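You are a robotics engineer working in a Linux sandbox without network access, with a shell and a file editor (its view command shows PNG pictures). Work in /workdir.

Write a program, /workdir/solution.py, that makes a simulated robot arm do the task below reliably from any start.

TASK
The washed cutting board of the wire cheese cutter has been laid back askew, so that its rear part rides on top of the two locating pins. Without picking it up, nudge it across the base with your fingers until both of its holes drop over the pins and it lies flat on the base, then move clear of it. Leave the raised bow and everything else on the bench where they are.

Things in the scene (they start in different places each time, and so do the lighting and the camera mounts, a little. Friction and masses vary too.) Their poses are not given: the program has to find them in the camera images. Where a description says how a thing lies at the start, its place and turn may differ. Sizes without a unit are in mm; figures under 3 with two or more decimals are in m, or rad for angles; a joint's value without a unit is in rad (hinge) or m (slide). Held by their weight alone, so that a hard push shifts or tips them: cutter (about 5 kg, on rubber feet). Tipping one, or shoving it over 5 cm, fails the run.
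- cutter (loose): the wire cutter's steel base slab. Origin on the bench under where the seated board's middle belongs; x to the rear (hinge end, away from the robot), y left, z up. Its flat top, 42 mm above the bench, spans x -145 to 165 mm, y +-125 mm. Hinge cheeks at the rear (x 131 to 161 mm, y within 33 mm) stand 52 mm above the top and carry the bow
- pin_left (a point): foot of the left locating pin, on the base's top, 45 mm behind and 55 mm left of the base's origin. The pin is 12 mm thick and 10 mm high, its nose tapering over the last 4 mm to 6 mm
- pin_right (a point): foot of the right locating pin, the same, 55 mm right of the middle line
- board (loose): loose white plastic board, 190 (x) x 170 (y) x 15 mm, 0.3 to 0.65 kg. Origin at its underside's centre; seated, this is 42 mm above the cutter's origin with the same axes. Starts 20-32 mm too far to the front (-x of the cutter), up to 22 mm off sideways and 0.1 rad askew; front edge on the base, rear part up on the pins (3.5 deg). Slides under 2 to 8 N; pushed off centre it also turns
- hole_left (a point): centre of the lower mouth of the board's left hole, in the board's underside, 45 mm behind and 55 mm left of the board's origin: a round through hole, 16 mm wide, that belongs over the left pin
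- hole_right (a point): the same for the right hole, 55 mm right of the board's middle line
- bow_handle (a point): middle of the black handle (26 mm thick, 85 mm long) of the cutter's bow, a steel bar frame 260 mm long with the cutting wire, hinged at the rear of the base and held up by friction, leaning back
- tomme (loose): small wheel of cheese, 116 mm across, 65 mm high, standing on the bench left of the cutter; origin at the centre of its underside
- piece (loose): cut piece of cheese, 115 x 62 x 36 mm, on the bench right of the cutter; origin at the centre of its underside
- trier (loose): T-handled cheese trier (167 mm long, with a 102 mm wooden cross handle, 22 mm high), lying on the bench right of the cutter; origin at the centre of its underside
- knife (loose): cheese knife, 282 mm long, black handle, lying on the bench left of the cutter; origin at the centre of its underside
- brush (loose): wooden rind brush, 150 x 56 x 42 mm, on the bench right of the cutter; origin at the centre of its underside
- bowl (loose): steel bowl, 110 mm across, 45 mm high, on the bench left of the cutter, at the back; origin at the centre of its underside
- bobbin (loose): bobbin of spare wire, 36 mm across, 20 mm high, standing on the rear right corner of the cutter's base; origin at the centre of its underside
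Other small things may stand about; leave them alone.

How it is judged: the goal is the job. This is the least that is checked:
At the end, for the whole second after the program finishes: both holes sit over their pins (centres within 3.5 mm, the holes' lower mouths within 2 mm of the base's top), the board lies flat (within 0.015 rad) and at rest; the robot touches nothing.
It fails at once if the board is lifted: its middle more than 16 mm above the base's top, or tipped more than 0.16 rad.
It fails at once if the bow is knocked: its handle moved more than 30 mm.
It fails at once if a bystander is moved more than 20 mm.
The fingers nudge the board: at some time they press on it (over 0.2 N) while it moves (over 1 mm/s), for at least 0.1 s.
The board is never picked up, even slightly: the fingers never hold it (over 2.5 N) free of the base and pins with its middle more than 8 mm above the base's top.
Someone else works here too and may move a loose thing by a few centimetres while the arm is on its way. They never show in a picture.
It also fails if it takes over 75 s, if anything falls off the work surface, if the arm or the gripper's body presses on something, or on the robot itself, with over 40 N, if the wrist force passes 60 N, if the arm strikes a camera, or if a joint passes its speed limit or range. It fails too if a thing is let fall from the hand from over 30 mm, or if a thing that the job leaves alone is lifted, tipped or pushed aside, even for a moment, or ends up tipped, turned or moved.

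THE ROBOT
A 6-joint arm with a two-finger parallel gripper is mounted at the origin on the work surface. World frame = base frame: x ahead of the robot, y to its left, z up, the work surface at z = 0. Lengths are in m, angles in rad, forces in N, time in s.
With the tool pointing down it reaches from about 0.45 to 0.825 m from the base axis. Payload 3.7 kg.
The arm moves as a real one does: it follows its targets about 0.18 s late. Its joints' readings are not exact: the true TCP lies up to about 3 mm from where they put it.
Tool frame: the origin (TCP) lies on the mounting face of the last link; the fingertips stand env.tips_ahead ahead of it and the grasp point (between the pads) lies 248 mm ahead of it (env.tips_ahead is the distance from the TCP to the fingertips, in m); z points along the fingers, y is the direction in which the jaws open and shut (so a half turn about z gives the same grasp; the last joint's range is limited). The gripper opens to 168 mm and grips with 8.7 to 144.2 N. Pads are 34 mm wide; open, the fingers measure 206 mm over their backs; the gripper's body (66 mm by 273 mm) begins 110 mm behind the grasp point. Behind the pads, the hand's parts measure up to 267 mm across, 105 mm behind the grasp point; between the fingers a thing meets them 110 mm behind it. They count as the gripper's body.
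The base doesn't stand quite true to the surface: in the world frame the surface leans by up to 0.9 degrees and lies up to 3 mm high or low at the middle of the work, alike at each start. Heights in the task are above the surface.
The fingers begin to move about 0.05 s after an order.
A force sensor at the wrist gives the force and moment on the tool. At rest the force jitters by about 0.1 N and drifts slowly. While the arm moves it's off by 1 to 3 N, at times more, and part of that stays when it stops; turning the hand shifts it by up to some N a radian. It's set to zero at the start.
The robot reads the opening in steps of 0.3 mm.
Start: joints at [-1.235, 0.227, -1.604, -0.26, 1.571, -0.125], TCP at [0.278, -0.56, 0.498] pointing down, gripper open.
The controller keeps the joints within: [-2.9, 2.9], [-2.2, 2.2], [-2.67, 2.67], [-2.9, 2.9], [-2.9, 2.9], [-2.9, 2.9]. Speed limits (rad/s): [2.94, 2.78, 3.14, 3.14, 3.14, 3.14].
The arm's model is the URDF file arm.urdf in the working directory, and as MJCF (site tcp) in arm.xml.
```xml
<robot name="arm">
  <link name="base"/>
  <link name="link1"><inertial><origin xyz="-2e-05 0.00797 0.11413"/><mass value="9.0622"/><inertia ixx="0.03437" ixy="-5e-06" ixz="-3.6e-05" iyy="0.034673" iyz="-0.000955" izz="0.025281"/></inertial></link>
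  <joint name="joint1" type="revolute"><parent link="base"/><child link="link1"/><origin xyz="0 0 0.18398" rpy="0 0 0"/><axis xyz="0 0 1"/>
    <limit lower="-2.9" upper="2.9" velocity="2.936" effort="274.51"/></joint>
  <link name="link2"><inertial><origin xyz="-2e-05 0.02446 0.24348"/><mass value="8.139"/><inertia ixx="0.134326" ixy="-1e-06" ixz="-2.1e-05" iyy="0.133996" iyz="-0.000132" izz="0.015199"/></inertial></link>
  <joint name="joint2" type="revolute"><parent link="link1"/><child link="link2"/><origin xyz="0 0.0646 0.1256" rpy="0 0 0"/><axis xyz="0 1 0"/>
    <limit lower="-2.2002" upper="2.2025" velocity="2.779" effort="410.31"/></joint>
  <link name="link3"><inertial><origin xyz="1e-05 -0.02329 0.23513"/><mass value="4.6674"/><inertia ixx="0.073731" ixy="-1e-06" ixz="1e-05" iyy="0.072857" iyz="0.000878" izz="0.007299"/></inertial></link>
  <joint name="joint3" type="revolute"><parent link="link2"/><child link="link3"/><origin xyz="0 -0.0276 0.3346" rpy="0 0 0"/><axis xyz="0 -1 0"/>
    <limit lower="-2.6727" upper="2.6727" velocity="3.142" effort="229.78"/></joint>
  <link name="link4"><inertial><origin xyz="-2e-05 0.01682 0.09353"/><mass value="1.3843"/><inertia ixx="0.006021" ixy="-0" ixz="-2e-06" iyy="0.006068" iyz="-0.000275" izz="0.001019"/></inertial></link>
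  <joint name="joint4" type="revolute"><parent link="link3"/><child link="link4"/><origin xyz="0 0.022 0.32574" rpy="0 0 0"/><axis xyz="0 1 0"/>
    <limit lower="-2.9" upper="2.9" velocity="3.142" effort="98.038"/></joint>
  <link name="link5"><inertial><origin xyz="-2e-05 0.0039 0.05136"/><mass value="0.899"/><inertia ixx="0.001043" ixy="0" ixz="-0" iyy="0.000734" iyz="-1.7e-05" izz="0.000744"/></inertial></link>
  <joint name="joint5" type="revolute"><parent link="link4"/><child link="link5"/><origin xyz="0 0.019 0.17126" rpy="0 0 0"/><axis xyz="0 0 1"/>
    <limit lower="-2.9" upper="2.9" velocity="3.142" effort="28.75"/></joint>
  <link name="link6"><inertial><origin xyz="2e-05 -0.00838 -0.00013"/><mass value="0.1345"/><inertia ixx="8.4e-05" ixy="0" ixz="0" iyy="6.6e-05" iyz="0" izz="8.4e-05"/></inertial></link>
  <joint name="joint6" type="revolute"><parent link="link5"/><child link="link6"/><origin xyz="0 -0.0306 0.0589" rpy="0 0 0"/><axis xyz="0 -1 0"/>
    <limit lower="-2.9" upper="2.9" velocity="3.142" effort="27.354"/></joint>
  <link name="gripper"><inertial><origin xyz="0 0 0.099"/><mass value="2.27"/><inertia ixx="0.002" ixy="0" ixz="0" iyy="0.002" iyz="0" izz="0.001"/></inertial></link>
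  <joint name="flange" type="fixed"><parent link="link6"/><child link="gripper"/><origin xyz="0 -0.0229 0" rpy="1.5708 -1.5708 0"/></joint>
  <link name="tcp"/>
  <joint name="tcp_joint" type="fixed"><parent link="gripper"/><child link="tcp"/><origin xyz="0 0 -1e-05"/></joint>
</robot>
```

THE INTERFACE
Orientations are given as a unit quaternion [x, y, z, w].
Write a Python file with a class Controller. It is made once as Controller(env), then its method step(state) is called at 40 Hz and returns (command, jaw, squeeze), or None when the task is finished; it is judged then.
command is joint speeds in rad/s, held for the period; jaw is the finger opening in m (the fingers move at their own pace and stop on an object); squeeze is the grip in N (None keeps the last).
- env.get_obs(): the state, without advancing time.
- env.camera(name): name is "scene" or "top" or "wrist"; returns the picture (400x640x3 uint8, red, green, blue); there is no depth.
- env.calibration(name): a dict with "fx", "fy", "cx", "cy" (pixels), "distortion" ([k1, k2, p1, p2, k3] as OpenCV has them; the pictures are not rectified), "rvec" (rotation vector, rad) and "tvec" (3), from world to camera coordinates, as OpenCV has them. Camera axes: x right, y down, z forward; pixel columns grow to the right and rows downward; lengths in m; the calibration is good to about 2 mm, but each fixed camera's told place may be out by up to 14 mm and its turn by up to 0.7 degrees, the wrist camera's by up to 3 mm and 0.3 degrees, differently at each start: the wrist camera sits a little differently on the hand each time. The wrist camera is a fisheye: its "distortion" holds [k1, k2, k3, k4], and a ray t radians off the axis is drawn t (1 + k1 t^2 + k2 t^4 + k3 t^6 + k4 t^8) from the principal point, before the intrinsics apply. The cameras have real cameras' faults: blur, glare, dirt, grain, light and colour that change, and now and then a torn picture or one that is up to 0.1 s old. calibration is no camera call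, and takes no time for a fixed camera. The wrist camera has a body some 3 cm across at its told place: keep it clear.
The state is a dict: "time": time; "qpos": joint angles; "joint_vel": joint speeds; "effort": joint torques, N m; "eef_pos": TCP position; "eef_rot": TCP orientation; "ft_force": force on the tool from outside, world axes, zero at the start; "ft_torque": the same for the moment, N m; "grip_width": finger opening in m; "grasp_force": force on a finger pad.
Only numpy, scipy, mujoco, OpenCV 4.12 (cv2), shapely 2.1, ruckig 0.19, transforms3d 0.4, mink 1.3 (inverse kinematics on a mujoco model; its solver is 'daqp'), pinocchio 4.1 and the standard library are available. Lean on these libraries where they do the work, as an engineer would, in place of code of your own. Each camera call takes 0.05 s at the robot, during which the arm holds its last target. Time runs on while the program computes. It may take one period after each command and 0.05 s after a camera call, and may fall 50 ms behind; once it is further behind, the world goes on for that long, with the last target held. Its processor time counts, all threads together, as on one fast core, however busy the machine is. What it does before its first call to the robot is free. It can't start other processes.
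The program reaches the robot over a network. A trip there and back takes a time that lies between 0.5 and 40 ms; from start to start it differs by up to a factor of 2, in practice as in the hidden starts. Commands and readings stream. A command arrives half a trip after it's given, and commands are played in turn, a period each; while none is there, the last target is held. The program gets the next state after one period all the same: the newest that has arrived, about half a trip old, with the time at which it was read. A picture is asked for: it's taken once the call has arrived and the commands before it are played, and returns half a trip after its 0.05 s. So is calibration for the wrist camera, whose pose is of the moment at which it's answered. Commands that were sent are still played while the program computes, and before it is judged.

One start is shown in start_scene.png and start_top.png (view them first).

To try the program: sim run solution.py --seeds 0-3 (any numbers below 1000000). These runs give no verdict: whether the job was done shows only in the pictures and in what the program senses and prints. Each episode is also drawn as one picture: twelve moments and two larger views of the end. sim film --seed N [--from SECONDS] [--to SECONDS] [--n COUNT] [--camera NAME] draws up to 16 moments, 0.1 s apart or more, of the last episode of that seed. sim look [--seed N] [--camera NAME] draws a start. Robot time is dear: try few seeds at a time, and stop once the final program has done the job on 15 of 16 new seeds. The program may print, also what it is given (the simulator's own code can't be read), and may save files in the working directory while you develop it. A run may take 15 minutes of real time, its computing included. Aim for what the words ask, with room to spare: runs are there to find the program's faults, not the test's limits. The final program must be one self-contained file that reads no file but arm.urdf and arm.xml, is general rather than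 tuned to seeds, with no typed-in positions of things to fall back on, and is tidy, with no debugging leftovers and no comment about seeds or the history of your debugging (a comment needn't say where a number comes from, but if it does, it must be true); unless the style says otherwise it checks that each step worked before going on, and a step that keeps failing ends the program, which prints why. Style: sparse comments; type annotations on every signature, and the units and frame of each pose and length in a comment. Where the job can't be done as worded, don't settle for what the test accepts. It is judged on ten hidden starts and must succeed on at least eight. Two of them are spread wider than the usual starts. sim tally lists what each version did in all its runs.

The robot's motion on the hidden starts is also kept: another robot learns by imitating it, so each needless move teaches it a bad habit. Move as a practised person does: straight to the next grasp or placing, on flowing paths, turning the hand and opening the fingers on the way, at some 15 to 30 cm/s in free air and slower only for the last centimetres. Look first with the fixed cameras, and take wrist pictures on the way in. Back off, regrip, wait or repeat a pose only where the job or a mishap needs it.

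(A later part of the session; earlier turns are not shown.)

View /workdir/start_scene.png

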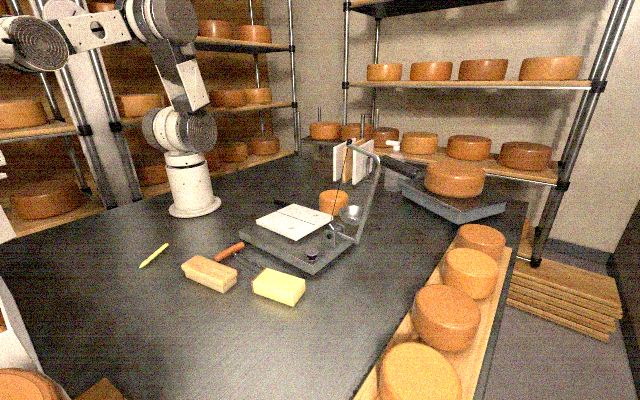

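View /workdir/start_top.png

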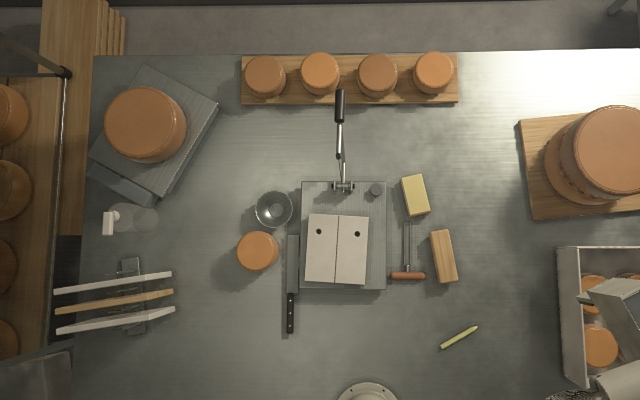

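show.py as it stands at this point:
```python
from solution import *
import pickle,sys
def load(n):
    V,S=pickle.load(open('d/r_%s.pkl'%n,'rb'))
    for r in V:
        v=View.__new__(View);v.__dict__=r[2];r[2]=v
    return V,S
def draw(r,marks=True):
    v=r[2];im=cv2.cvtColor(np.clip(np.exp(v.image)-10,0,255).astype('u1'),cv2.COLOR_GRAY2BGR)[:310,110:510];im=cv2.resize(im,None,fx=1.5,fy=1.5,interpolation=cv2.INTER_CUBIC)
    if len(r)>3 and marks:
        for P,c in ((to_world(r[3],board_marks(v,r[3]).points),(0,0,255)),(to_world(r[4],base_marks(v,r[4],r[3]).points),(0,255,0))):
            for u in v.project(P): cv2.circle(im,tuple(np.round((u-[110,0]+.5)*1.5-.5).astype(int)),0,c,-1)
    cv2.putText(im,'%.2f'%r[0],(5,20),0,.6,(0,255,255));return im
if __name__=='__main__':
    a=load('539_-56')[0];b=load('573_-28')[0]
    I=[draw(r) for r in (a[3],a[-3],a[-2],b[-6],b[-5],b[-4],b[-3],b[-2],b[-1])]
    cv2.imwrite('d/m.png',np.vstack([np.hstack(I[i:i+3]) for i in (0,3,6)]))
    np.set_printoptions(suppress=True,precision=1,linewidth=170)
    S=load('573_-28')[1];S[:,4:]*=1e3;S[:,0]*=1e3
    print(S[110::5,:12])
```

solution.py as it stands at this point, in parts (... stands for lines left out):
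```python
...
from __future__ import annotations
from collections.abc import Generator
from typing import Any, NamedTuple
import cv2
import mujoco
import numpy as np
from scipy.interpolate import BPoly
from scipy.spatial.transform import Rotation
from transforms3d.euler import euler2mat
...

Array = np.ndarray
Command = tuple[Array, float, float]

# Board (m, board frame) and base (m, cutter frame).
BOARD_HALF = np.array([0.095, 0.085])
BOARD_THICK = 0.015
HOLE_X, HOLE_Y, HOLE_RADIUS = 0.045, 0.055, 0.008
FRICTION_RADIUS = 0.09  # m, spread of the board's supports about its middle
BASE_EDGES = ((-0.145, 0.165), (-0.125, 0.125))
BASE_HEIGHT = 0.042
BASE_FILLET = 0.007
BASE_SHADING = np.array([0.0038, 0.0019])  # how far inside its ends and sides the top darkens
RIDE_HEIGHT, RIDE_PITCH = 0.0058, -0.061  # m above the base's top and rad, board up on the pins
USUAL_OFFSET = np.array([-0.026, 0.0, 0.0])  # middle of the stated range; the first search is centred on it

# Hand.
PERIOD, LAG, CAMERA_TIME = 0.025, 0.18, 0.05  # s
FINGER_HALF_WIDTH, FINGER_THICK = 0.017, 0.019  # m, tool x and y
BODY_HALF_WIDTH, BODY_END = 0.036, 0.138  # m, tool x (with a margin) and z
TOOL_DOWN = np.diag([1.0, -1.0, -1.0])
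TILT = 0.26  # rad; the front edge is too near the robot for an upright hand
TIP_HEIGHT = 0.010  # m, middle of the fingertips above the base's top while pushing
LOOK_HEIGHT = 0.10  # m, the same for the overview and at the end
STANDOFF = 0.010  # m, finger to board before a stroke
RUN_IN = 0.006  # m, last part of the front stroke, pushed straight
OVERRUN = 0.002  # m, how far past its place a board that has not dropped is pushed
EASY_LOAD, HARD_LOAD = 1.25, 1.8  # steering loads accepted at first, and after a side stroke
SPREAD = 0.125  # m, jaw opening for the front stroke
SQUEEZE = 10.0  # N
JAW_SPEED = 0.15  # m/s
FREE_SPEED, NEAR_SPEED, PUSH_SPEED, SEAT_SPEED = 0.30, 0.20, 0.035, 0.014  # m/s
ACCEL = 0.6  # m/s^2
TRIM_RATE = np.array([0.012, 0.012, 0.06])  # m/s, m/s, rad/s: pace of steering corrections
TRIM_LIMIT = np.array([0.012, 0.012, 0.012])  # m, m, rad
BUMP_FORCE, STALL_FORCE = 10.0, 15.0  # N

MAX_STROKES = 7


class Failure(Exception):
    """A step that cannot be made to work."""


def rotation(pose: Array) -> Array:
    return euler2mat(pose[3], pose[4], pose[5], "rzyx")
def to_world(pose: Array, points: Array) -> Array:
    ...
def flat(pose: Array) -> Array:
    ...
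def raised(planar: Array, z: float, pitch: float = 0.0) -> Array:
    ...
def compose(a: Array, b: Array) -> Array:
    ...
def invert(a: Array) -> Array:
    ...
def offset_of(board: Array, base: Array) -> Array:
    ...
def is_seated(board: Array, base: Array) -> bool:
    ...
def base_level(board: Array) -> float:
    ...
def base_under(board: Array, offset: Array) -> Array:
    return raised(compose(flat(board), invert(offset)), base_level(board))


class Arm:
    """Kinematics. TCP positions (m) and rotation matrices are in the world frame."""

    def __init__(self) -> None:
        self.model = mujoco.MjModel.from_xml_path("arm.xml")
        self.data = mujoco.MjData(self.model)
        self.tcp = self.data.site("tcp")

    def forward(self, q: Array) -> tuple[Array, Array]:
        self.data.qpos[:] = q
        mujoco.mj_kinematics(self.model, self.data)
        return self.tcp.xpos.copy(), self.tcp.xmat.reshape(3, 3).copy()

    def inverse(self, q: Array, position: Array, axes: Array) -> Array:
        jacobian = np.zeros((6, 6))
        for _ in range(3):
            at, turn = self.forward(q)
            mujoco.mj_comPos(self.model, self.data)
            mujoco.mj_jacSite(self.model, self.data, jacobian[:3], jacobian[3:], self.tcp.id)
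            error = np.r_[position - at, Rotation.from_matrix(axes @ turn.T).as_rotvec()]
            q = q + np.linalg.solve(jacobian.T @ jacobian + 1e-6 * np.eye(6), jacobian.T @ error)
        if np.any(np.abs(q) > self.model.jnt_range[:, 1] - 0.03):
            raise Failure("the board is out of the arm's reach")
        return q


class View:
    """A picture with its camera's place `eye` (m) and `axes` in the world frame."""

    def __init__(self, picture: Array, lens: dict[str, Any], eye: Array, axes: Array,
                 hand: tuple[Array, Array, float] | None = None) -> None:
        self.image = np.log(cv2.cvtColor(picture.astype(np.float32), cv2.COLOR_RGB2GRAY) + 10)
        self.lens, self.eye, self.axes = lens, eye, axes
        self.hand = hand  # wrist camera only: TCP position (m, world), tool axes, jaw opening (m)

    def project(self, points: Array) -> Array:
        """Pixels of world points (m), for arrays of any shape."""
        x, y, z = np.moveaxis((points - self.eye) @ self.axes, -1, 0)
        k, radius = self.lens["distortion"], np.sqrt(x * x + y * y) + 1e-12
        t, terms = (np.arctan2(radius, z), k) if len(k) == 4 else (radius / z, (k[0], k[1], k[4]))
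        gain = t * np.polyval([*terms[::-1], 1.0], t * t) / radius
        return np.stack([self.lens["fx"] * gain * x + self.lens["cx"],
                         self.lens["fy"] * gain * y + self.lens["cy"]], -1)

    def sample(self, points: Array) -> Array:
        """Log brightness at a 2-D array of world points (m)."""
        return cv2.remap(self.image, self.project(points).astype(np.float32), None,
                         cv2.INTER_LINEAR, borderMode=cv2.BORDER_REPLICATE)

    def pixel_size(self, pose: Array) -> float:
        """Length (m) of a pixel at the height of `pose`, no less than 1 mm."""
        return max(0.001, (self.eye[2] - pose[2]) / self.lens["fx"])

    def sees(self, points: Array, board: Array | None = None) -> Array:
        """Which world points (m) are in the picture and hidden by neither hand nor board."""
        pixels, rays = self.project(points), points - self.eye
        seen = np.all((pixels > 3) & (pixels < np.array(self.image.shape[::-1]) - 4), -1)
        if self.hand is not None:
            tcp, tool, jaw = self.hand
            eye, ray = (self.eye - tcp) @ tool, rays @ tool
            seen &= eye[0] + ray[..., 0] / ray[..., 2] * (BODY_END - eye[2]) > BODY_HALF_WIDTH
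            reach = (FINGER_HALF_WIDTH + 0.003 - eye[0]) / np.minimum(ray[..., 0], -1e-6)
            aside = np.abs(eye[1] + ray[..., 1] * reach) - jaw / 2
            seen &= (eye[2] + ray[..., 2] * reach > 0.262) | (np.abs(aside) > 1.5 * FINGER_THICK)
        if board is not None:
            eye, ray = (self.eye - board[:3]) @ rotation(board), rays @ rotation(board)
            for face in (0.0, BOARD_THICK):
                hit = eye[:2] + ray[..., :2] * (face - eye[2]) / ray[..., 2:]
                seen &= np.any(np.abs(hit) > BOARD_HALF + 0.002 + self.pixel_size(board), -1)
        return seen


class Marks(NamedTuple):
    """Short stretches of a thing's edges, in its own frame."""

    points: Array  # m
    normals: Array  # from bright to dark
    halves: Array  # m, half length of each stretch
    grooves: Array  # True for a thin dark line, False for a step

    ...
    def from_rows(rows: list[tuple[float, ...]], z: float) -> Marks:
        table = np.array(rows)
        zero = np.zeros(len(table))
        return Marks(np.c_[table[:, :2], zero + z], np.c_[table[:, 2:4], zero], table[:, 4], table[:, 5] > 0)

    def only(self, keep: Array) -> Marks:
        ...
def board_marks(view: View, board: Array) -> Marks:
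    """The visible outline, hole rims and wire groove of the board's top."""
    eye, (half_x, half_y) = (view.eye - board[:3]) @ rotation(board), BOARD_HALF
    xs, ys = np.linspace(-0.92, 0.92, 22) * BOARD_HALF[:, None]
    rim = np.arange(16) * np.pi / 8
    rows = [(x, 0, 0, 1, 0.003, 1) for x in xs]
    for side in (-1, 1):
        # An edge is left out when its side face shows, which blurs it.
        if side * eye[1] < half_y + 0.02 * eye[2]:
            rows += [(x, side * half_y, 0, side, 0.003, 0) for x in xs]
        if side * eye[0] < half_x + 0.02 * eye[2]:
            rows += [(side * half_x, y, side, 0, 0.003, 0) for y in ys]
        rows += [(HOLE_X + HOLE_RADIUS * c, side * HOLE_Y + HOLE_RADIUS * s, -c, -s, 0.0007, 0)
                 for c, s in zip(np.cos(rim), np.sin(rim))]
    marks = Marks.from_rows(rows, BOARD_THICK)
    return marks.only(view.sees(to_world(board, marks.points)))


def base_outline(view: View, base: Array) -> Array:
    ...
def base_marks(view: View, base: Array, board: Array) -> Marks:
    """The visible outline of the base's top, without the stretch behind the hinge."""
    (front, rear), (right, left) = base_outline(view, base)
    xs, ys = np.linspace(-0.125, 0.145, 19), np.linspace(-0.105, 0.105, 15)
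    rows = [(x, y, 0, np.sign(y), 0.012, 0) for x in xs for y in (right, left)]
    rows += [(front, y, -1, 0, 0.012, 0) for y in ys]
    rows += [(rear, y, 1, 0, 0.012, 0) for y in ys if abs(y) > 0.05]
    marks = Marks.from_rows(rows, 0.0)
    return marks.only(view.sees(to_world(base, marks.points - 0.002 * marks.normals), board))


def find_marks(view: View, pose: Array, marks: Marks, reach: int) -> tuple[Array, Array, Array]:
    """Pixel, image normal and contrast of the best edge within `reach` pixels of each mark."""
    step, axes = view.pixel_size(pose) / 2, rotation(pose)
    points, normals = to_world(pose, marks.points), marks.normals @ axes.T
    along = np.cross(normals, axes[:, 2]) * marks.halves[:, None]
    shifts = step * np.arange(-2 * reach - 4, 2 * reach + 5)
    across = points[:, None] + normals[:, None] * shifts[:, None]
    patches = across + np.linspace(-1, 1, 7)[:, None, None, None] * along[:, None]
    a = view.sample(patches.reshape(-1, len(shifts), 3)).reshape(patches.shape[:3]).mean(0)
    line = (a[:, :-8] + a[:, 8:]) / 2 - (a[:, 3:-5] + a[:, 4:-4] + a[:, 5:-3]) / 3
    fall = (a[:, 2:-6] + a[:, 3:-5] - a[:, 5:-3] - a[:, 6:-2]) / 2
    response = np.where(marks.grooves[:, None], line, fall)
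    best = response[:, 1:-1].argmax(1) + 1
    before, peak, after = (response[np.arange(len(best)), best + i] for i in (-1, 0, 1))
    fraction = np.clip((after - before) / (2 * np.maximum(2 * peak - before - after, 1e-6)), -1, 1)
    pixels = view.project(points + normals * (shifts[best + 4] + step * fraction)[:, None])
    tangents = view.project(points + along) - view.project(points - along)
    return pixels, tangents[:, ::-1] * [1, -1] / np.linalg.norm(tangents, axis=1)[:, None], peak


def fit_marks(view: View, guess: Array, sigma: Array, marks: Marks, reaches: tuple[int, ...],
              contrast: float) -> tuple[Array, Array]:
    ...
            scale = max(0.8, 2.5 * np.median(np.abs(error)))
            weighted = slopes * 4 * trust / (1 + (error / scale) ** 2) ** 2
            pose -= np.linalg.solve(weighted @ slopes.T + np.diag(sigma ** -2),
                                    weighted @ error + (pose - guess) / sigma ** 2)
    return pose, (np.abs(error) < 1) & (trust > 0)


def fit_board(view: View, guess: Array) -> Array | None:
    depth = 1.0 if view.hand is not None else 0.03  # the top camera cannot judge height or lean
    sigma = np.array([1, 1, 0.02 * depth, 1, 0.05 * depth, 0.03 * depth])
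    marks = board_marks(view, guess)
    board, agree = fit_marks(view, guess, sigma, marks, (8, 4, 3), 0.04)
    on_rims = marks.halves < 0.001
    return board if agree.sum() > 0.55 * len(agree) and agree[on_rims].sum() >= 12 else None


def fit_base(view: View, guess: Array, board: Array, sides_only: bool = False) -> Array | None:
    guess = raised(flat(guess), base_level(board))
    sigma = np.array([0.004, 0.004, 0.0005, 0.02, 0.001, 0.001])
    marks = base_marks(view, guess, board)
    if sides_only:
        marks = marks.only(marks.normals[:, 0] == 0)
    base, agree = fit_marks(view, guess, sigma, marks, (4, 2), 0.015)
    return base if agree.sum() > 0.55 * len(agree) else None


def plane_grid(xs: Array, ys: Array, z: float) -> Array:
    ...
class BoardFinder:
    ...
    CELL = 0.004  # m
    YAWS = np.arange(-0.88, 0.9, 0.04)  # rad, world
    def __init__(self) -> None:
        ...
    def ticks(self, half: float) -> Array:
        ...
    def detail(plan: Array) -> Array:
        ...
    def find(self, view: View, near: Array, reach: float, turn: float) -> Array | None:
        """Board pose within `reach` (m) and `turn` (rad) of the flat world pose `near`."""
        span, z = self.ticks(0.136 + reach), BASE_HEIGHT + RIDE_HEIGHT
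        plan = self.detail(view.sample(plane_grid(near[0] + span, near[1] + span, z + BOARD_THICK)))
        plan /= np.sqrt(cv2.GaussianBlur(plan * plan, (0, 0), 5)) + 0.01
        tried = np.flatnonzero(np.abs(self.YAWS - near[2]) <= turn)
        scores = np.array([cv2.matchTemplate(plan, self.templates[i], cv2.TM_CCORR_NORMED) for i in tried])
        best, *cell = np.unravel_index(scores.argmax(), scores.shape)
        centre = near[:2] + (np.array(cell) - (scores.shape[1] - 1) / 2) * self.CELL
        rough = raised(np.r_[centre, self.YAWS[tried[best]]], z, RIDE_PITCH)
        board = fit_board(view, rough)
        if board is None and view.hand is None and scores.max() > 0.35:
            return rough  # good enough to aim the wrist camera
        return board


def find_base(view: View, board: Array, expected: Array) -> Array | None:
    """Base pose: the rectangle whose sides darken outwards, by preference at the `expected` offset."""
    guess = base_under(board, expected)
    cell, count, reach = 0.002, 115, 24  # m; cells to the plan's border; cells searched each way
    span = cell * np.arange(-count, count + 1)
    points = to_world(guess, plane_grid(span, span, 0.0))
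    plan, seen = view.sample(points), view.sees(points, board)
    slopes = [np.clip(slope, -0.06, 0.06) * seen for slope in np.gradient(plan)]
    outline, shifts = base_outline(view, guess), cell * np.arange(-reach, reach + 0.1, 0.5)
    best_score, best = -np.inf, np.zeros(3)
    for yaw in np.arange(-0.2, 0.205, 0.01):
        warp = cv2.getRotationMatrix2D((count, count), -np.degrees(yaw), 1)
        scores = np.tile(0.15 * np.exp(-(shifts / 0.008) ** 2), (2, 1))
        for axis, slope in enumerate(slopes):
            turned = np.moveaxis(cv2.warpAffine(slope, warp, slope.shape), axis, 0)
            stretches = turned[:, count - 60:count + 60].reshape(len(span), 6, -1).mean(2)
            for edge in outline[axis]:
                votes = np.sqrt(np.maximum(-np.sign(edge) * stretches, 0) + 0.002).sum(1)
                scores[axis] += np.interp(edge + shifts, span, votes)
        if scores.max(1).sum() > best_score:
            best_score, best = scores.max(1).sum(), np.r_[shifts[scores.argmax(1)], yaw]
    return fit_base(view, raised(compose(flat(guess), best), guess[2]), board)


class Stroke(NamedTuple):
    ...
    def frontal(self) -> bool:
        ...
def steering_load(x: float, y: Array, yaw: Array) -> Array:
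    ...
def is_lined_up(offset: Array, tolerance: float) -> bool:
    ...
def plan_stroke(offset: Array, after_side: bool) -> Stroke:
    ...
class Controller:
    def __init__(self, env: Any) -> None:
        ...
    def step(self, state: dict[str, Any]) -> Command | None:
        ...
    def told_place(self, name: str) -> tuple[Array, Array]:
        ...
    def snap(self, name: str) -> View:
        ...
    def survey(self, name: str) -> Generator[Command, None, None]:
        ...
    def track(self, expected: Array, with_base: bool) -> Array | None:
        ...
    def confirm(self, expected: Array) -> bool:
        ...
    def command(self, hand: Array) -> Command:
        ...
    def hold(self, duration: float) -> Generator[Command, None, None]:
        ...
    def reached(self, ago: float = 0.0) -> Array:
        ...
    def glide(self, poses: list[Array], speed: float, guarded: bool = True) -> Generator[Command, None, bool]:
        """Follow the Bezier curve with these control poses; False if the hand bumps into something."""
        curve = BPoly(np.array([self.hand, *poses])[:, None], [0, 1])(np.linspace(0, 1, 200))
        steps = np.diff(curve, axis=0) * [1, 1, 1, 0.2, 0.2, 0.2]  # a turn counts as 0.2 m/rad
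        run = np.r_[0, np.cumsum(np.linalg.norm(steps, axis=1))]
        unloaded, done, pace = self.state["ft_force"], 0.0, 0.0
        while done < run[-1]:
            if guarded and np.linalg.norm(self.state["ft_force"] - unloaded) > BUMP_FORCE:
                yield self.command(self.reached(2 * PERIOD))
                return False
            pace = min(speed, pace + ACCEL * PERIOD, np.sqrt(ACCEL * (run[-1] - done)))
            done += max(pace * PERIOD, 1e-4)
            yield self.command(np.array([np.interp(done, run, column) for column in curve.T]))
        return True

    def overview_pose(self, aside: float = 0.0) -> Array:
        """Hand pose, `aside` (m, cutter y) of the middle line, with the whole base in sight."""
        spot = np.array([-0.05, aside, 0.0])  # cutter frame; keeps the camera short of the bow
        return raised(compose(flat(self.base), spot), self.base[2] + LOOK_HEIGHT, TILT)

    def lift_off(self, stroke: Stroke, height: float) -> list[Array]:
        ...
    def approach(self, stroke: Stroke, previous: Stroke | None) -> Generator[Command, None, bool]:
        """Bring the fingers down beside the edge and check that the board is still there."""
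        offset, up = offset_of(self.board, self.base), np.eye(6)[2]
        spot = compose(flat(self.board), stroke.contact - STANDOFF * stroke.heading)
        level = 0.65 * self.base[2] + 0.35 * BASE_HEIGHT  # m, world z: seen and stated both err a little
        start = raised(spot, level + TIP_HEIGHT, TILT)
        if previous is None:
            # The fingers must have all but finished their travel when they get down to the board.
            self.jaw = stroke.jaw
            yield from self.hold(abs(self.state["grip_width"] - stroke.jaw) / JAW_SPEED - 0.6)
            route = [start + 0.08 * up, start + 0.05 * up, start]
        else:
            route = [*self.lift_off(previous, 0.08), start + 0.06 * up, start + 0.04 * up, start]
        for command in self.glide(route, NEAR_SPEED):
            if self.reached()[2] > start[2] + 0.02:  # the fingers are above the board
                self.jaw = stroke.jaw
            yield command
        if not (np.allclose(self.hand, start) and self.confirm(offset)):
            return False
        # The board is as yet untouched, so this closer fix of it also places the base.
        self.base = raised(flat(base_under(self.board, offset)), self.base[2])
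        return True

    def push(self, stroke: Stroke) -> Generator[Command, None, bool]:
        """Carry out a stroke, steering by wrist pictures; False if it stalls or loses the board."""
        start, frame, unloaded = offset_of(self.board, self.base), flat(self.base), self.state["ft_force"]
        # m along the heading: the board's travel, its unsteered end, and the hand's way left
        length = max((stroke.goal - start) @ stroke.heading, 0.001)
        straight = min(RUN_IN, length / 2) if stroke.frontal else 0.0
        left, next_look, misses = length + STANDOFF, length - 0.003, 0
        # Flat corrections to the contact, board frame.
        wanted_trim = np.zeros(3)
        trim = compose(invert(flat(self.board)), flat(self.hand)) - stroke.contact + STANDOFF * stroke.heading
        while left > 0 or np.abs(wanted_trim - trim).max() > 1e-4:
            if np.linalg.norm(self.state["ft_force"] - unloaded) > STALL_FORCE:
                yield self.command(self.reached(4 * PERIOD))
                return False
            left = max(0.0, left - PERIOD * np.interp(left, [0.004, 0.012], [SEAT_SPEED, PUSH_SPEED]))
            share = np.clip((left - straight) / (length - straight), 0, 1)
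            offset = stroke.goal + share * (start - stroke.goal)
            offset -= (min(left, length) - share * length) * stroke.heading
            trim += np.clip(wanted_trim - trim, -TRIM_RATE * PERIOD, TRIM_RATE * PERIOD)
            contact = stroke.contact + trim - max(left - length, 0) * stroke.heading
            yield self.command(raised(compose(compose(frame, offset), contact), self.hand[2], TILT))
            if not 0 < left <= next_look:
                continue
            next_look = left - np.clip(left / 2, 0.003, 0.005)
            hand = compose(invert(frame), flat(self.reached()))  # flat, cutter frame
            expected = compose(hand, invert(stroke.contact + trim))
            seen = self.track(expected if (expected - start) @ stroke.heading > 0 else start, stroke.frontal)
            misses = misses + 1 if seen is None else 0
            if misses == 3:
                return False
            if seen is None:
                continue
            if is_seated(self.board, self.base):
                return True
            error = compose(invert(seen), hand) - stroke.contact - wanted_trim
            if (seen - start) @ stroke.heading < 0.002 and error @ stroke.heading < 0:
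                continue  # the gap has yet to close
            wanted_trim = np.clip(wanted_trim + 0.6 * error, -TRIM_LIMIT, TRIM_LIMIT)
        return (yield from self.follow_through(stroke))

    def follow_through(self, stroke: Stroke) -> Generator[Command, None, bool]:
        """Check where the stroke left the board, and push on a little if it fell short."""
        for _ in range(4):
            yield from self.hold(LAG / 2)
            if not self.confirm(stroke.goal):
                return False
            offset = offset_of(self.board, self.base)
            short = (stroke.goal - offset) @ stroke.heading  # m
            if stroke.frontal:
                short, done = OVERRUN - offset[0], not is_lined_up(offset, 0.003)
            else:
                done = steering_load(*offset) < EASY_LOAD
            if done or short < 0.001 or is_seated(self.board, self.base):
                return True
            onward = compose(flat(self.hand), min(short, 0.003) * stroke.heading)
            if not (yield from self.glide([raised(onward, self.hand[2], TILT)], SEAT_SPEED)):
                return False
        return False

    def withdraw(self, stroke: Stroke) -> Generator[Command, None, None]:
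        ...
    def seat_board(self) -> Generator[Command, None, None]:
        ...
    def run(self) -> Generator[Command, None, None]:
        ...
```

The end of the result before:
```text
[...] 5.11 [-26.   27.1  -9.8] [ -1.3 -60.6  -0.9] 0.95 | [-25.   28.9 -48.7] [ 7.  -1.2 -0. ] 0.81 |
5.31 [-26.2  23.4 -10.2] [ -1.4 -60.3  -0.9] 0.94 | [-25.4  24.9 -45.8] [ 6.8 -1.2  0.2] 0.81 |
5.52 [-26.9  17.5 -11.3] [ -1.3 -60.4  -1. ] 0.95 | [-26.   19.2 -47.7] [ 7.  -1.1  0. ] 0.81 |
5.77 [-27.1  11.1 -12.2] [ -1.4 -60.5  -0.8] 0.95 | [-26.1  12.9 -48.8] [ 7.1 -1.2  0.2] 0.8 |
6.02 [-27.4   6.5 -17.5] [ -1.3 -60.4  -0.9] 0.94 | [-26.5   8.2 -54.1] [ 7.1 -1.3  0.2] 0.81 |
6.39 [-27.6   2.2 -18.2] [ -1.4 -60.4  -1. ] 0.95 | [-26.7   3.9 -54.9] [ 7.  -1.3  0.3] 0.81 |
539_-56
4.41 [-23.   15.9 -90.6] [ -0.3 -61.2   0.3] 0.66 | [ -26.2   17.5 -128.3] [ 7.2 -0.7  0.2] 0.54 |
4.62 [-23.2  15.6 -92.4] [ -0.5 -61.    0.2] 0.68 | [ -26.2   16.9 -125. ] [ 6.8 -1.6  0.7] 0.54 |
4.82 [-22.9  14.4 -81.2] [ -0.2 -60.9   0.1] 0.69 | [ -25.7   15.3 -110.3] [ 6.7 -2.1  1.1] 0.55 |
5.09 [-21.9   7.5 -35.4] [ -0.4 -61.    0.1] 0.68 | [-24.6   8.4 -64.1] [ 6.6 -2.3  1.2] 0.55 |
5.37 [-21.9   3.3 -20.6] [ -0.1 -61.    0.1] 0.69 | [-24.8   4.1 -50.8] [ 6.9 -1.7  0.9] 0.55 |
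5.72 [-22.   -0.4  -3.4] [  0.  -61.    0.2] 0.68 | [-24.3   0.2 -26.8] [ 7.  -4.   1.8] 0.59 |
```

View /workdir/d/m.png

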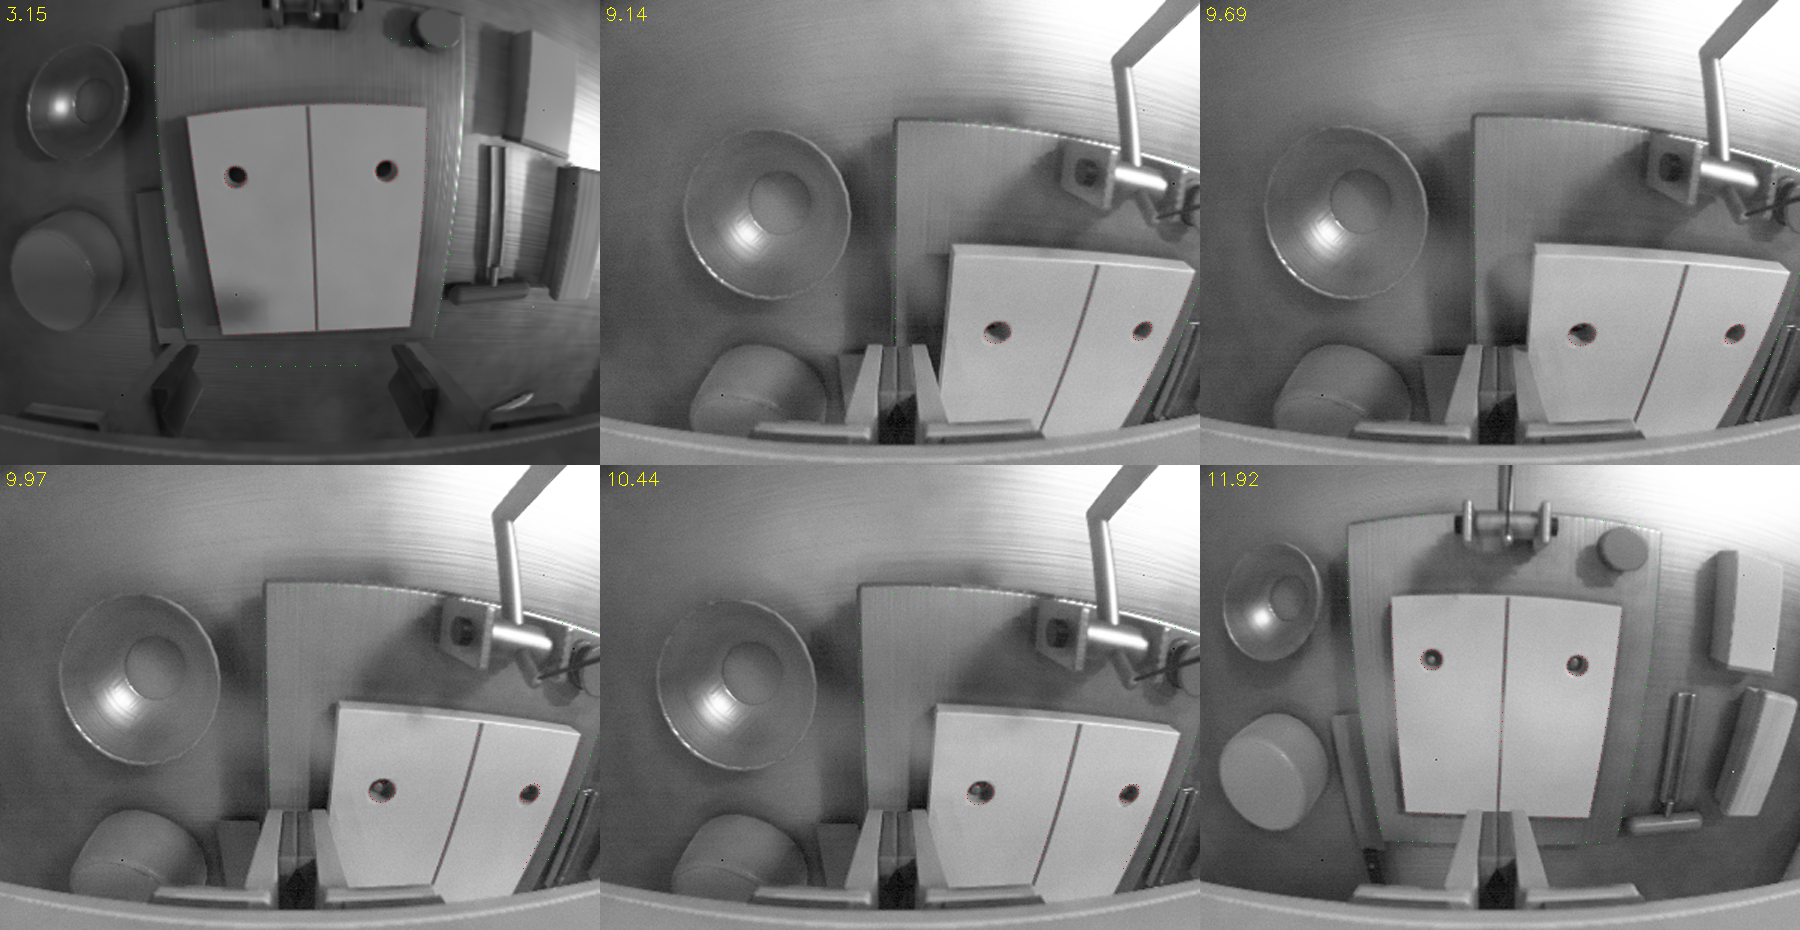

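```bash
cd /workdir; python - <<'E'
s=open('solution.py').read()
def R(a,b):
    global s
    assert s.count(a)==1,a
    s=s.replace(a,b)
def between(a,b,new):
    global s
    i=s.index(a);j=s.index(b,i);s=s[:i]+new+s[j:]
R("    grooves: Array  # True for a thin dark line, False for a step\n","    kinds: Array  # STEP, RIM, GROOVE or FAINT\n")
R("table[:, 5] > 0)","table[:, 5])")
R("MAX_STROKES = 7\n","MAX_STROKES = 7\nSTEP, RIM, GROOVE, FAINT = range(4)  # kinds of edge; a faint one may also brighten outwards\n")
R("(x, 0, 0, 1, 0.003, 1)","(x, 0, 0, 1, 0.003, GROOVE)")
s=s.replace("0.003, 0) for","0.003, STEP) for").replace("0.0007, 0)","0.0007, RIM)").replace("0.012, 0) for","0.012, FAINT) for")
R("    response = np.where(marks.grooves[:, None], line, fall)\n","    kinds = marks.kinds[:, None]\n    response = np.select([kinds == GROOVE, kinds == FAINT], [line, either_way(fall)], fall)\n")
R("def find_marks","def either_way(fall: Array) -> Array:\n    return np.maximum(fall, -0.5 * fall)\n\n\ndef find_marks")
R("np.maximum(-np.sign(edge) * stretches, 0)","either_way(-np.sign(edge) * stretches)")
R("0.15 * np.exp","0.25 * np.exp")
R("the rectangle whose sides darken outwards","the best-marked rectangle round the board")
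between("def fit_board","def fit_base",'''def fit_board(view: View, guesses: list[Array], free_lean: bool) -> Array | None:
    """The best board pose refined from these guesses. Its lean shows only from close above it."""
    sigma = np.array([1, 1, 0.02, 1, 0.05, 0.03] if free_lean else [1, 1, 0.002, 1, 0.002, 0.002])
    best, best_share = None, 0.55
    for guess in guesses:
        marks = board_marks(view, guess)
        board, agree = fit_marks(view, guess, sigma, marks, (8, 4, 3), 0.04)
        if agree[marks.kinds == RIM].sum() >= 12 and agree.mean() > best_share:
            best, best_share = board, agree.mean()
    return best


''')
R("fit_board(view, rough)","fit_board(view, [rough], view.hand is not None)")
between("    def track","    # Moving",'''    def track(self, stroke: Stroke, expected: Array) -> Array | None:
        """Offset seen in a wrist picture, near the `expected` one; None if the picture is no good."""
        view, spot = self.snap("wrist"), compose(flat(self.base), expected)
        pitches = [-PIN_HEIGHT / (BOARD_HALF[0] + HOLE_X - expected[0])]
        if expected[0] > -HOLE_RADIUS:
            pitches.append(0.0)
        board = fit_board(view, [raised(spot, self.base[2] - BOARD_HALF[0] * p, p) for p in pitches],
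                          stroke.frontal)
        if board is None:
            return None
        self.board = board
        # From the front, the base's near edge lies in the hand's shadow and its far edge out of sight.
        base = fit_base(view, self.base, board, sides_only=True) if stroke.frontal else None
        return offset_of(board, self.base if base is None else base)

    def confirm(self, stroke: Stroke, expected: Array) -> Array | None:
        """The offset now, provided it is about as `expected`."""
        for _ in range(3):
            seen = self.track(stroke, expected)
            if seen is not None and np.all(np.abs(seen - expected) < [0.008, 0.008, 0.06]):
                return seen
        return None

''')
R("HOLE_X, HOLE_Y, HOLE_RADIUS = 0.045, 0.055, 0.008\n","HOLE_X, HOLE_Y, HOLE_RADIUS = 0.045, 0.055, 0.008\nPIN_HEIGHT = 0.010\n")
R('''        if not (np.allclose(self.hand, start) and self.confirm(offset)):
            return False
''','''        seen = self.confirm(stroke, offset) if np.allclose(self.hand, start) else None
        if seen is None:
            return False
        if stroke.frontal:
            offset[1:] = seen[1:]
''')
R("self.track(expected if (expected - start) @ stroke.heading > 0 else start, stroke.frontal)","self.track(stroke, expected if (expected - start) @ stroke.heading > 0 else start)")
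R('''            if not self.confirm(stroke.goal):
                return False
            offset = offset_of(self.board, self.base)
''','''            offset = self.confirm(stroke, stroke.goal)
            if offset is None:
                return False
''')
R("[-0.05, aside, 0.0]","[-0.04, aside, 0.0]")
R("self.base[2] + LOOK_HEIGHT, TILT)","self.base[2] + LOOK_HEIGHT, TILT / 2)")
R("LOOK_HEIGHT = 0.10","LOOK_HEIGHT = 0.12")
open('solution.py','w').write(s)
E
cat > t4.py <<'E'
from show import *
import glob
np.set_printoptions(suppress=True,precision=1,linewidth=170)
for f in sorted(glob.glob('d/r_*')):
    V=load(f[4:-4])[0];out=[];e=USUAL_OFFSET
    for r in V[:2]:
        B=find_base(r[2],r[3],e);e=offset_of(r[3],B);out+=[offset_of(r[3],r[4])*1e3,'->',e*1e3,'|']
    r=V[-1];out+=[offset_of(r[3],find_base(r[2],r[3],np.zeros(3)))*1e3]
    r=V[-2];B=fit_base(r[2],r[4],r[3],True);out+=[B if B is None else offset_of(r[3],B)*1e3]
    print(f,*out)
E
python t4.py; cat solution.py wrap.py injA.py > devA.py; cat solution.py wrap.py injB.py > devB.py; sim run devA.py --seeds 3
```

```text
d/r_451_161.pkl [-24.2  13.7   8.4] -> [-24.2  13.7   8.5] | [-27.2  15.3   4.9] -> [-26.6  15.2   5.1] | [ 2.9 -1.2 -7.3] [ 1.1 -1.6 -3.3]
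d/r_454_204.pkl [-26.2  -0.6 -78.6] -> [-26.2  -0.6 -78.6] | [-27.1  -2.2 -78.9] -> [-27.1  -2.2 -78.9] | [0.1 0.9 1.7] [0.4 0.7 1.3]
d/r_480_8.pkl [-26.2   0.7  48.8] -> [-26.3   0.7  49.4] | [ 6.2  0.  45.8] -> [ 6.3  0.  45.9] | [ 6.3  0.  45.8] [-26.2   0.5  53. ]
d/r_518_25.pkl [-26.8  -4.1 -91.3] -> [-26.9  -4.1 -91.5] | [-28.1  -4.1 -94.3] -> [-27.9  -4.1 -94.4] | [ 2.   0.2 -2. ] [-0.2 -0.7 -1.3]
d/r_519_81.pkl [-26.5  25.    0.5] -> [-26.6  25.   -0.1] | [-27.2  25.4  -1.8] -> [-27.1  25.4  -1.6] | [0.9 0.7 0.2] [ 1.6  0.4 -6.6]
d/r_532_-44.pkl [-20.8 -13.1 -46.4] -> [-20.8 -13.1 -46.2] | [-22.9 -13.1 -46.7] -> [-22.9 -13.1 -46.7] | [1.  0.9 0.4] [ 1.7  0.7 -1. ]
d/r_538_-76.pkl [-22.2   0.6  41.1] -> [-22.1   7.6  42.1] | [-24.1   0.6  32.4] -> [-23.7   7.5  34.9] | [ -0.4  -0.5 -30.3] [ 0.5 -6.  31.7]
d/r_539_-56.pkl [-18.9  15.4 -87.2] -> [-18.9  15.4 -87.2] | [-21.5  16.1 -89.9] -> [-21.5  16.1 -89.6] | [0.7 0.1 1.3] [ 1.4  0.4 -1.2]
d/r_573_-28.pkl [-28.6   9.  -12.7] -> [-28.7   9.  -12.6] | [-30.1   9.9 -14.1] -> [-30.1   9.9 -13.9] | [ 0.9 -0.  -7.3] [  0.2  -0.4 -13. ]
seed 3: stopped at 4.28 s: the force at the wrist passed 60 N (4.28 s, 0.18 s of it while the program computed)
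  peaks (forces smoothed over 0.04 s; joint_speed as a share of its limit): {'wrist_N': 69.03, 'joint_speed': 0.23}
  printed:
     0.05 top off [-26.2   0.7  49.9] tilt [-60.9  -0.1] base [507.2   9.   45.   38.4] F [ 0.1 -0.1  0.2] [1.0, 0.98]
     3.12 wrist off [-26.6   0.   47.8] tilt [-61.6  -2.9] base [510.5  22.1  43.4  37.8] F [-0.9  1.  -0.9] [0.93, 0.98]
seed 3 drawn, picture: /workdir/pics/film_21_3.png
1 run
```

```bash
cd /workdir; python - <<'E'
s=open('solution.py').read()
def R(a,b):
    global s
    assert s.count(a)==1,a
    s=s.replace(a,b)
def between(a,b,new):
    global s
    i=s.index(a);j=s.index(b,i);s=s[:i]+new+s[j:]
R('''    return base if agree.sum() > 0.55 * len(agree) else None
''','''    ends = agree[marks.normals[:, 0] != 0]
    if not sides_only and ends.sum() < max(6, 0.4 * len(ends)):
        return None
    return base if agree.sum() > 0.55 * len(agree) else None
''')
R('''    return fit_base(view, raised(compose(flat(guess), best), guess[2]), board)
''','''    base = fit_base(view, raised(compose(flat(guess), best), guess[2]), board)
    if base is None:  # without its ends, the base is taken to lie as far back as expected
        base = fit_base(view, raised(compose(flat(guess), best * [0, 1, 1]), guess[2]), board, sides_only=True)
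    return base
''')
R('''                yield self.command(self.reached(2 * PERIOD))
''','''                yield self.command(self.reached(LAG))
''')
R("np.sqrt(ACCEL * (run[-1] - done)))","np.sqrt(ACCEL * (run[-1] - done)))")
R("BUMP_FORCE, STALL_FORCE = 10.0, 15.0","BUMP_FORCE, STALL_FORCE = 9.0, 15.0")
between("        for command in self.glide(route, NEAR_SPEED):","        seen = self.confirm",'''        checked = previous is not None
        for command in self.glide(route, NEAR_SPEED):
            if self.reached()[2] > start[2] + 0.02:  # the fingers are above the board
                self.jaw = stroke.jaw
            yield command
            if not checked and self.hand[2] < start[2] + 0.026:  # last moment to stop short of it
                checked = True
                if self.confirm(stroke, offset) is None:
                    return False
''')
open('solution.py','w').write(s)
E
cat >> t4.py <<'E'
for f in sorted(glob.glob('d/r_*')):
    V=load(f[4:-4])[0];o=[]
    for r in (V[0],V[1],V[-1]):
        m=base_marks(r[2],r[4],r[3]);_,ag=fit_marks(r[2],r[4],np.array([0.004, 0.004, 0.0005, 0.02, 0.001, 0.001]),m,(4,2),.015);k=m.normals[:,0]!=0;o+=['%d/%d'%(ag[k].sum(),k.sum())]
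    print(f,o)
E
python t4.py; cat solution.py wrap.py injA.py > devA.py; cat solution.py wrap.py injB.py > devB.py; sim run devA.py --seeds 3; sim run devB.py --seeds 7
```

```text
d/r_451_161.pkl [-24.2  13.7   8.4] -> [-24.2  13.7   8.5] | [-27.2  15.3   4.9] -> [-26.6  15.2   5.1] | [ 2.9 -1.2 -7.3] [ 1.1 -1.6 -3.3]
d/r_454_204.pkl [-26.2  -0.6 -78.6] -> [-26.2  -0.6 -78.6] | [-27.1  -2.2 -78.9] -> [-27.1  -2.2 -78.9] | [0.1 0.9 1.7] [0.4 0.7 1.3]
d/r_480_8.pkl [-26.2   0.7  48.8] -> [-26.3   0.7  49.4] | [ 6.2  0.  45.8] -> [ 6.3  0.  45.9] | [ 6.3  0.  45.8] [-26.2   0.5  53. ]
d/r_518_25.pkl [-26.8  -4.1 -91.3] -> [-26.9  -4.1 -91.5] | [-28.1  -4.1 -94.3] -> [-27.9  -4.1 -94.4] | [ 2.   0.2 -2. ] [-0.2 -0.7 -1.3]
d/r_519_81.pkl [-26.5  25.    0.5] -> [-26.6  25.   -0.1] | [-27.2  25.4  -1.8] -> [-27.1  25.4  -1.6] | [0.9 0.7 0.2] [ 1.6  0.4 -6.6]
d/r_532_-44.pkl [-20.8 -13.1 -46.4] -> [-20.8 -13.1 -46.2] | [-22.9 -13.1 -46.7] -> [-22.9 -13.1 -46.7] | [1.  0.9 0.4] [ 1.7  0.7 -1. ]
d/r_538_-76.pkl [-22.2   0.6  41.1] -> [-22.1   7.6  42.1] | [-24.1   0.6  32.4] -> [-23.7   7.5  34.9] | [ -0.4  -0.5 -30.3] [ 0.5 -6.  31.7]
d/r_539_-56.pkl [-18.9  15.4 -87.2] -> [-18.9  15.4 -87.2] | [-21.5  16.1 -89.9] -> [-21.5  16.1 -89.6] | [0.7 0.1 1.3] [ 1.4  0.4 -1.2]
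d/r_573_-28.pkl [-28.6   9.  -12.7] -> [-28.7   9.  -12.6] | [-30.1   9.9 -14.1] -> [-30.1   9.9 -13.9] | [ 0.9 -0.  -7.3] [  0.2  -0.4 -13. ]
d/r_451_161.pkl ['20/23', '9/16', '15/15']
d/r_454_204.pkl ['23/23', '13/13', '18/18']
d/r_480_8.pkl ['22/23', '14/17', '14/17']
d/r_518_25.pkl ['21/23', '16/16', '15/15']
d/r_519_81.pkl ['22/23', '12/16', '15/15']
d/r_532_-44.pkl ['20/23', '15/15', '15/15']
d/r_538_-76.pkl ['21/23', '16/17', '13/15']
d/r_539_-56.pkl ['21/23', '15/16', '12/19']
d/r_573_-28.pkl ['22/23', '9/10', '19/19']
seed 3: ran (11.21 s, 0.33 s of it while the program computed)
  peaks (forces smoothed over 0.04 s; joint_speed as a share of its limit): {'wrist_N': 3.92, 'joint_speed': 0.23}
  printed:
     0.05 top off [-26.2   0.7  49.9] tilt [-60.9  -0.1] base [507.2   9.   45.   38.4] F [ 0.1 -0.1  0.2] [1.0, 0.98]
     3.12 wrist off [-26.6   0.   47.8] tilt [-61.6  -2.9] base [510.5  22.1  43.4  37.8] F [-0.9  1.  -0.9] [0.93, 0.98]
     3.98 MISS off [-26.6   0.   47.8] tilt [-61.6  -2.9] base [540.5  22.1  43.4  37.8] F [ 0.2 -1.2 -0. ] [0.5]
     4.03 MISS off [-26.6   0.   47.8] tilt [-61.6  -2.9] base [540.5  22.1  43.4  37.8] F [ 0.6 -1.  -1.6] [0.49]
     4.08 MISS off [-26.6   0.   47.8] tilt [-61.6  -2.9] base [540.5  22.1  43.4  37.8] F [-0.8  0.  -2.5] [0.53]
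     5.51 wrist off [-27.3  -0.5  48. ] tilt [-52.5  -2.3] base [511.   22.6  43.7  35.3] F [ 0.2 -0.2 -1. ] [0.97, 0.89]
     6.72 trk off [-28.3  -0.3  44.2] tilt [-61.2  -1.2] base [511.   22.6  43.7  35.3] F [ 0.   0.6 -0.5] [0.92, 1.0]
     7.12 trk off [-27.4  -0.4  41.5] tilt [-53.5  -1. ] base [511.   22.6  43.7  35.3] F [ 0.2  0.1 -1.9] [0.95, 1.0]
    push [-114.8    0.     0. ] [0. 0. 0.] jaw 0.125
     7.55 trk off [-27.   -0.4  38.2] tilt [-55.9  -0.3] base [510.9  21.5  43.7  40.4] F [-0.1 -0.3 -0.6] [0.97, 0.97]
     7.75 trk off [-23.5  -0.3  32.2] tilt [-58.    1.4] base [510.9  21.5  43.7  40.4] F [-2.4 -0.3  0.4] [0.97, 0.97]
     7.95 trk off [-17.9   0.3  22.8] tilt [-59.8   1.2] base [510.9  21.5  43.7  40.4] F [-2.3 -0.  -0.2] [0.97, 0.97]
     8.18 trk off [-12.4   0.4  15. ] tilt [-61.    1.8] base [510.9  21.5  43.7  40.4] F [-1.6 -0.5 -1. ] [0.97, 1.0]
     8.45 trk off [-6.7  0.1  2.6] tilt [-64.4  -0.2] base [510.9  21.5  43.7  40.4] F [-1.5 -0.3 -0.1] [0.96, 0.96, 1.0]
     8.72 trk off [ 0.1  0.3 -2.1] tilt [5.3 2.8] base [510.9  21.5  43.7  40.4] F [-0.2  0.  -0.5] [0.97, 0.98, 0.91]
     9.82 wrist off [0.4 0.6 0.9] tilt [-3.  -0.8] base [510.7  21.7  46.2  34.6] F [-0.3 -0.1  0.6] [0.96, 1.0]
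    The board lies flat over both pins.
    d/r_480_8.pkl
seed 3 drawn, picture: /workdir/pics/film_22_3.png
1 run
seed 7: ran (16.32 s, 0.31 s of it while the program computed)
  peaks (forces smoothed over 0.04 s; joint_speed as a share of its limit): {'wrist_N': 3.25, 'joint_speed': 0.21}
  printed:
     0.05 top off [-20.1 -27.8  62.1] tilt [-61.  -0.] base [ 519.6   34.7   42.3 -133. ] F [-0.   0.2 -0.1] [1.0, 1.0]
     2.98 wrist off [-21.2 -28.7  59.6] tilt [-62.5  -4.1] base [ 522.7   40.2   43.5 -138.5] F [-0.5  0.4  0.2] [0.96, 0.98]
     3.99 trk off [-19.9 -30.   53.4] tilt [-60.    1.2] base [ 522.7   40.2   43.5 -138.5] F [ 1.8 -1.3 -0.5] [0.94]
     4.39 trk off [-20.9 -29.1  53. ] tilt [-61.7  -0.3] base [ 522.7   40.2   43.5 -138.5] F [-0.2 -0.2 -0.6] [1.0]
    push [ -15. -104.    0.] [-21.2  -0.4   7. ] jaw 0.001
     4.82 trk off [-21.4 -28.8  61.8] tilt [-61.9  -0.8] base [ 523.2   39.7   43.5 -145.1] F [-0.9  0.3  0.3] [0.99]
     5.02 trk off [-21.9 -25.2  61.7] tilt [-61.8  -0.9] base [ 523.2   39.7   43.5 -145.1] F [-0.5 -0.7  0.4] [0.99]
     5.22 trk off [-21.8 -20.   52.5] tilt [-61.7  -0.9] base [ 523.2   39.7   43.5 -145.1] F [-0.5 -1.4  0.4] [0.98]
     5.42 trk off [-21.5 -14.5  36.4] tilt [-61.9  -0.9] base [ 523.2   39.7   43.5 -145.1] F [-0.6 -0.7  0.3] [0.97]
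     5.70 trk off [-21.4  -8.2  22.6] tilt [-61.9  -0.9] base [ 523.2   39.7   43.5 -145.1] F [-0.1 -1.2 -0. ] [0.98]
     5.97 trk off [-21.3  -4.3  15.4] tilt [-61.8  -0.9] base [ 523.2   39.7   43.5 -145.1] F [-0.8 -1.2  0.6] [0.97]
     6.25 trk off [-21.3  -1.3   8.8] tilt [-61.9  -0.9] base [ 523.2   39.7   43.5 -145.1] F [-0.7 -0.3  0.5] [0.95]
     7.80 trk off [-22.1  -0.3   4.8] tilt [-57.6  -1.9] base [ 523.2   39.7   43.5 -145.1] F [-0.   0.5 -0.3] [0.95, 0.87]
    push [-114.8    0.     0. ] [0. 0. 0.] jaw 0.125
     8.22 trk off [-21.   -0.4   2.1] tilt [-56.3  -1.5] base [ 522.3   40.    43.5 -140.4] F [ 0.2  0.3 -0.1] [0.94, 0.87]
     8.43 trk off [-17.7   0.2   4.9] tilt [-59.5  -2.1] base [ 522.3   40.    43.5 -140.4] F [-1.8  0.8  0.5] [0.94, 0.81]
     8.65 trk off [-11.6   0.4   4. ] tilt [-61.9  -2.4] base [ 522.3   40.    43.5 -140.4] F [-0.9  0.6 -0.1] [0.94, 0.79]
     8.93 trk off [-6.1 -0.1 -0.8] tilt [-65.   -3.1] base [ 522.3   40.    43.5 -140.4] F [-1.2  0.2 -0.4] [0.95, 0.95, 0.76]
     9.20 trk off [-2.9 -0.2 -1.8] tilt [-65.3  -2.6] base [ 522.3   40.    43.5 -140.4] F [-1.1  0.4 -0.6] [0.94, 0.95, 0.79]
     9.38 trk off [-0.9 -0.3 -1.5] tilt [-66.3  -2.5] base [ 522.3   40.    43.5 -140.4] F [-1.7  0.2  1. ] [0.95, 0.95, 0.76]
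     9.75 trk off [ 2.   0.1 -1. ] tilt [-69.3  -3.2] base [ 522.3   40.    43.5 -140.4] F [-1.3  0.4  1. ] [0.95, 0.95, 0.76]
    11.05 wrist off [2.4 7.2 2.6] tilt [-69.8  -2.9] base [ 524.5   33.    43.2 -138.8] F [ 0.3  1.  -0.1] [0.92, 0.98]
    12.41 trk off [ 1.3  8.6 12.4] tilt [-71.6  -1.4] base [ 524.5   33.    43.2 -138.8] F [ 0.1  0.8 -1. ] [0.8, 0.74]
    12.81 trk off [-0.6  7.1  6.3] tilt [-71.5  -1.3] base [ 524.5   33.    43.2 -138.8] F [-0.3  0.2 -0.3] [0.94, 0.77]
    push [  0. 104.   0.] [ 2.4 -0.   2.6] jaw 0.001
    13.33 trk off [2.3 7.2 1.2] tilt [-71.9  -1. ] base [ 521.6   33.2   43.2 -135.1] F [ 0.1 -0.6  0. ] [0.94, 0.77]
    13.62 trk off [ 1.7  3.9 -3.8] tilt [-70.4  -1.5] base [ 521.6   33.2   43.2 -135.1] F [-0.2  0.3 -0.5] [0.95, 0.83]
    13.84 trk off [ -0.5   0.6 -24.6] tilt [ 0.9 -1. ] base [ 521.6   33.2   43.2 -135.1] F [-0.5  0.  -0.3] [0.68, 1.0]
    14.94 wrist off [ -1.3   1.3 -26.4] tilt [ 8.  -3.2] base [ 521.8   32.8   42.8 -135.2] F [-0.3 -0.2  1.7] [1.0, 1.0]
    The board lies flat over both pins.
    d/r_496_9.pkl
seed 7 drawn, picture: /workdir/pics/film_23_7.png
1 run
```

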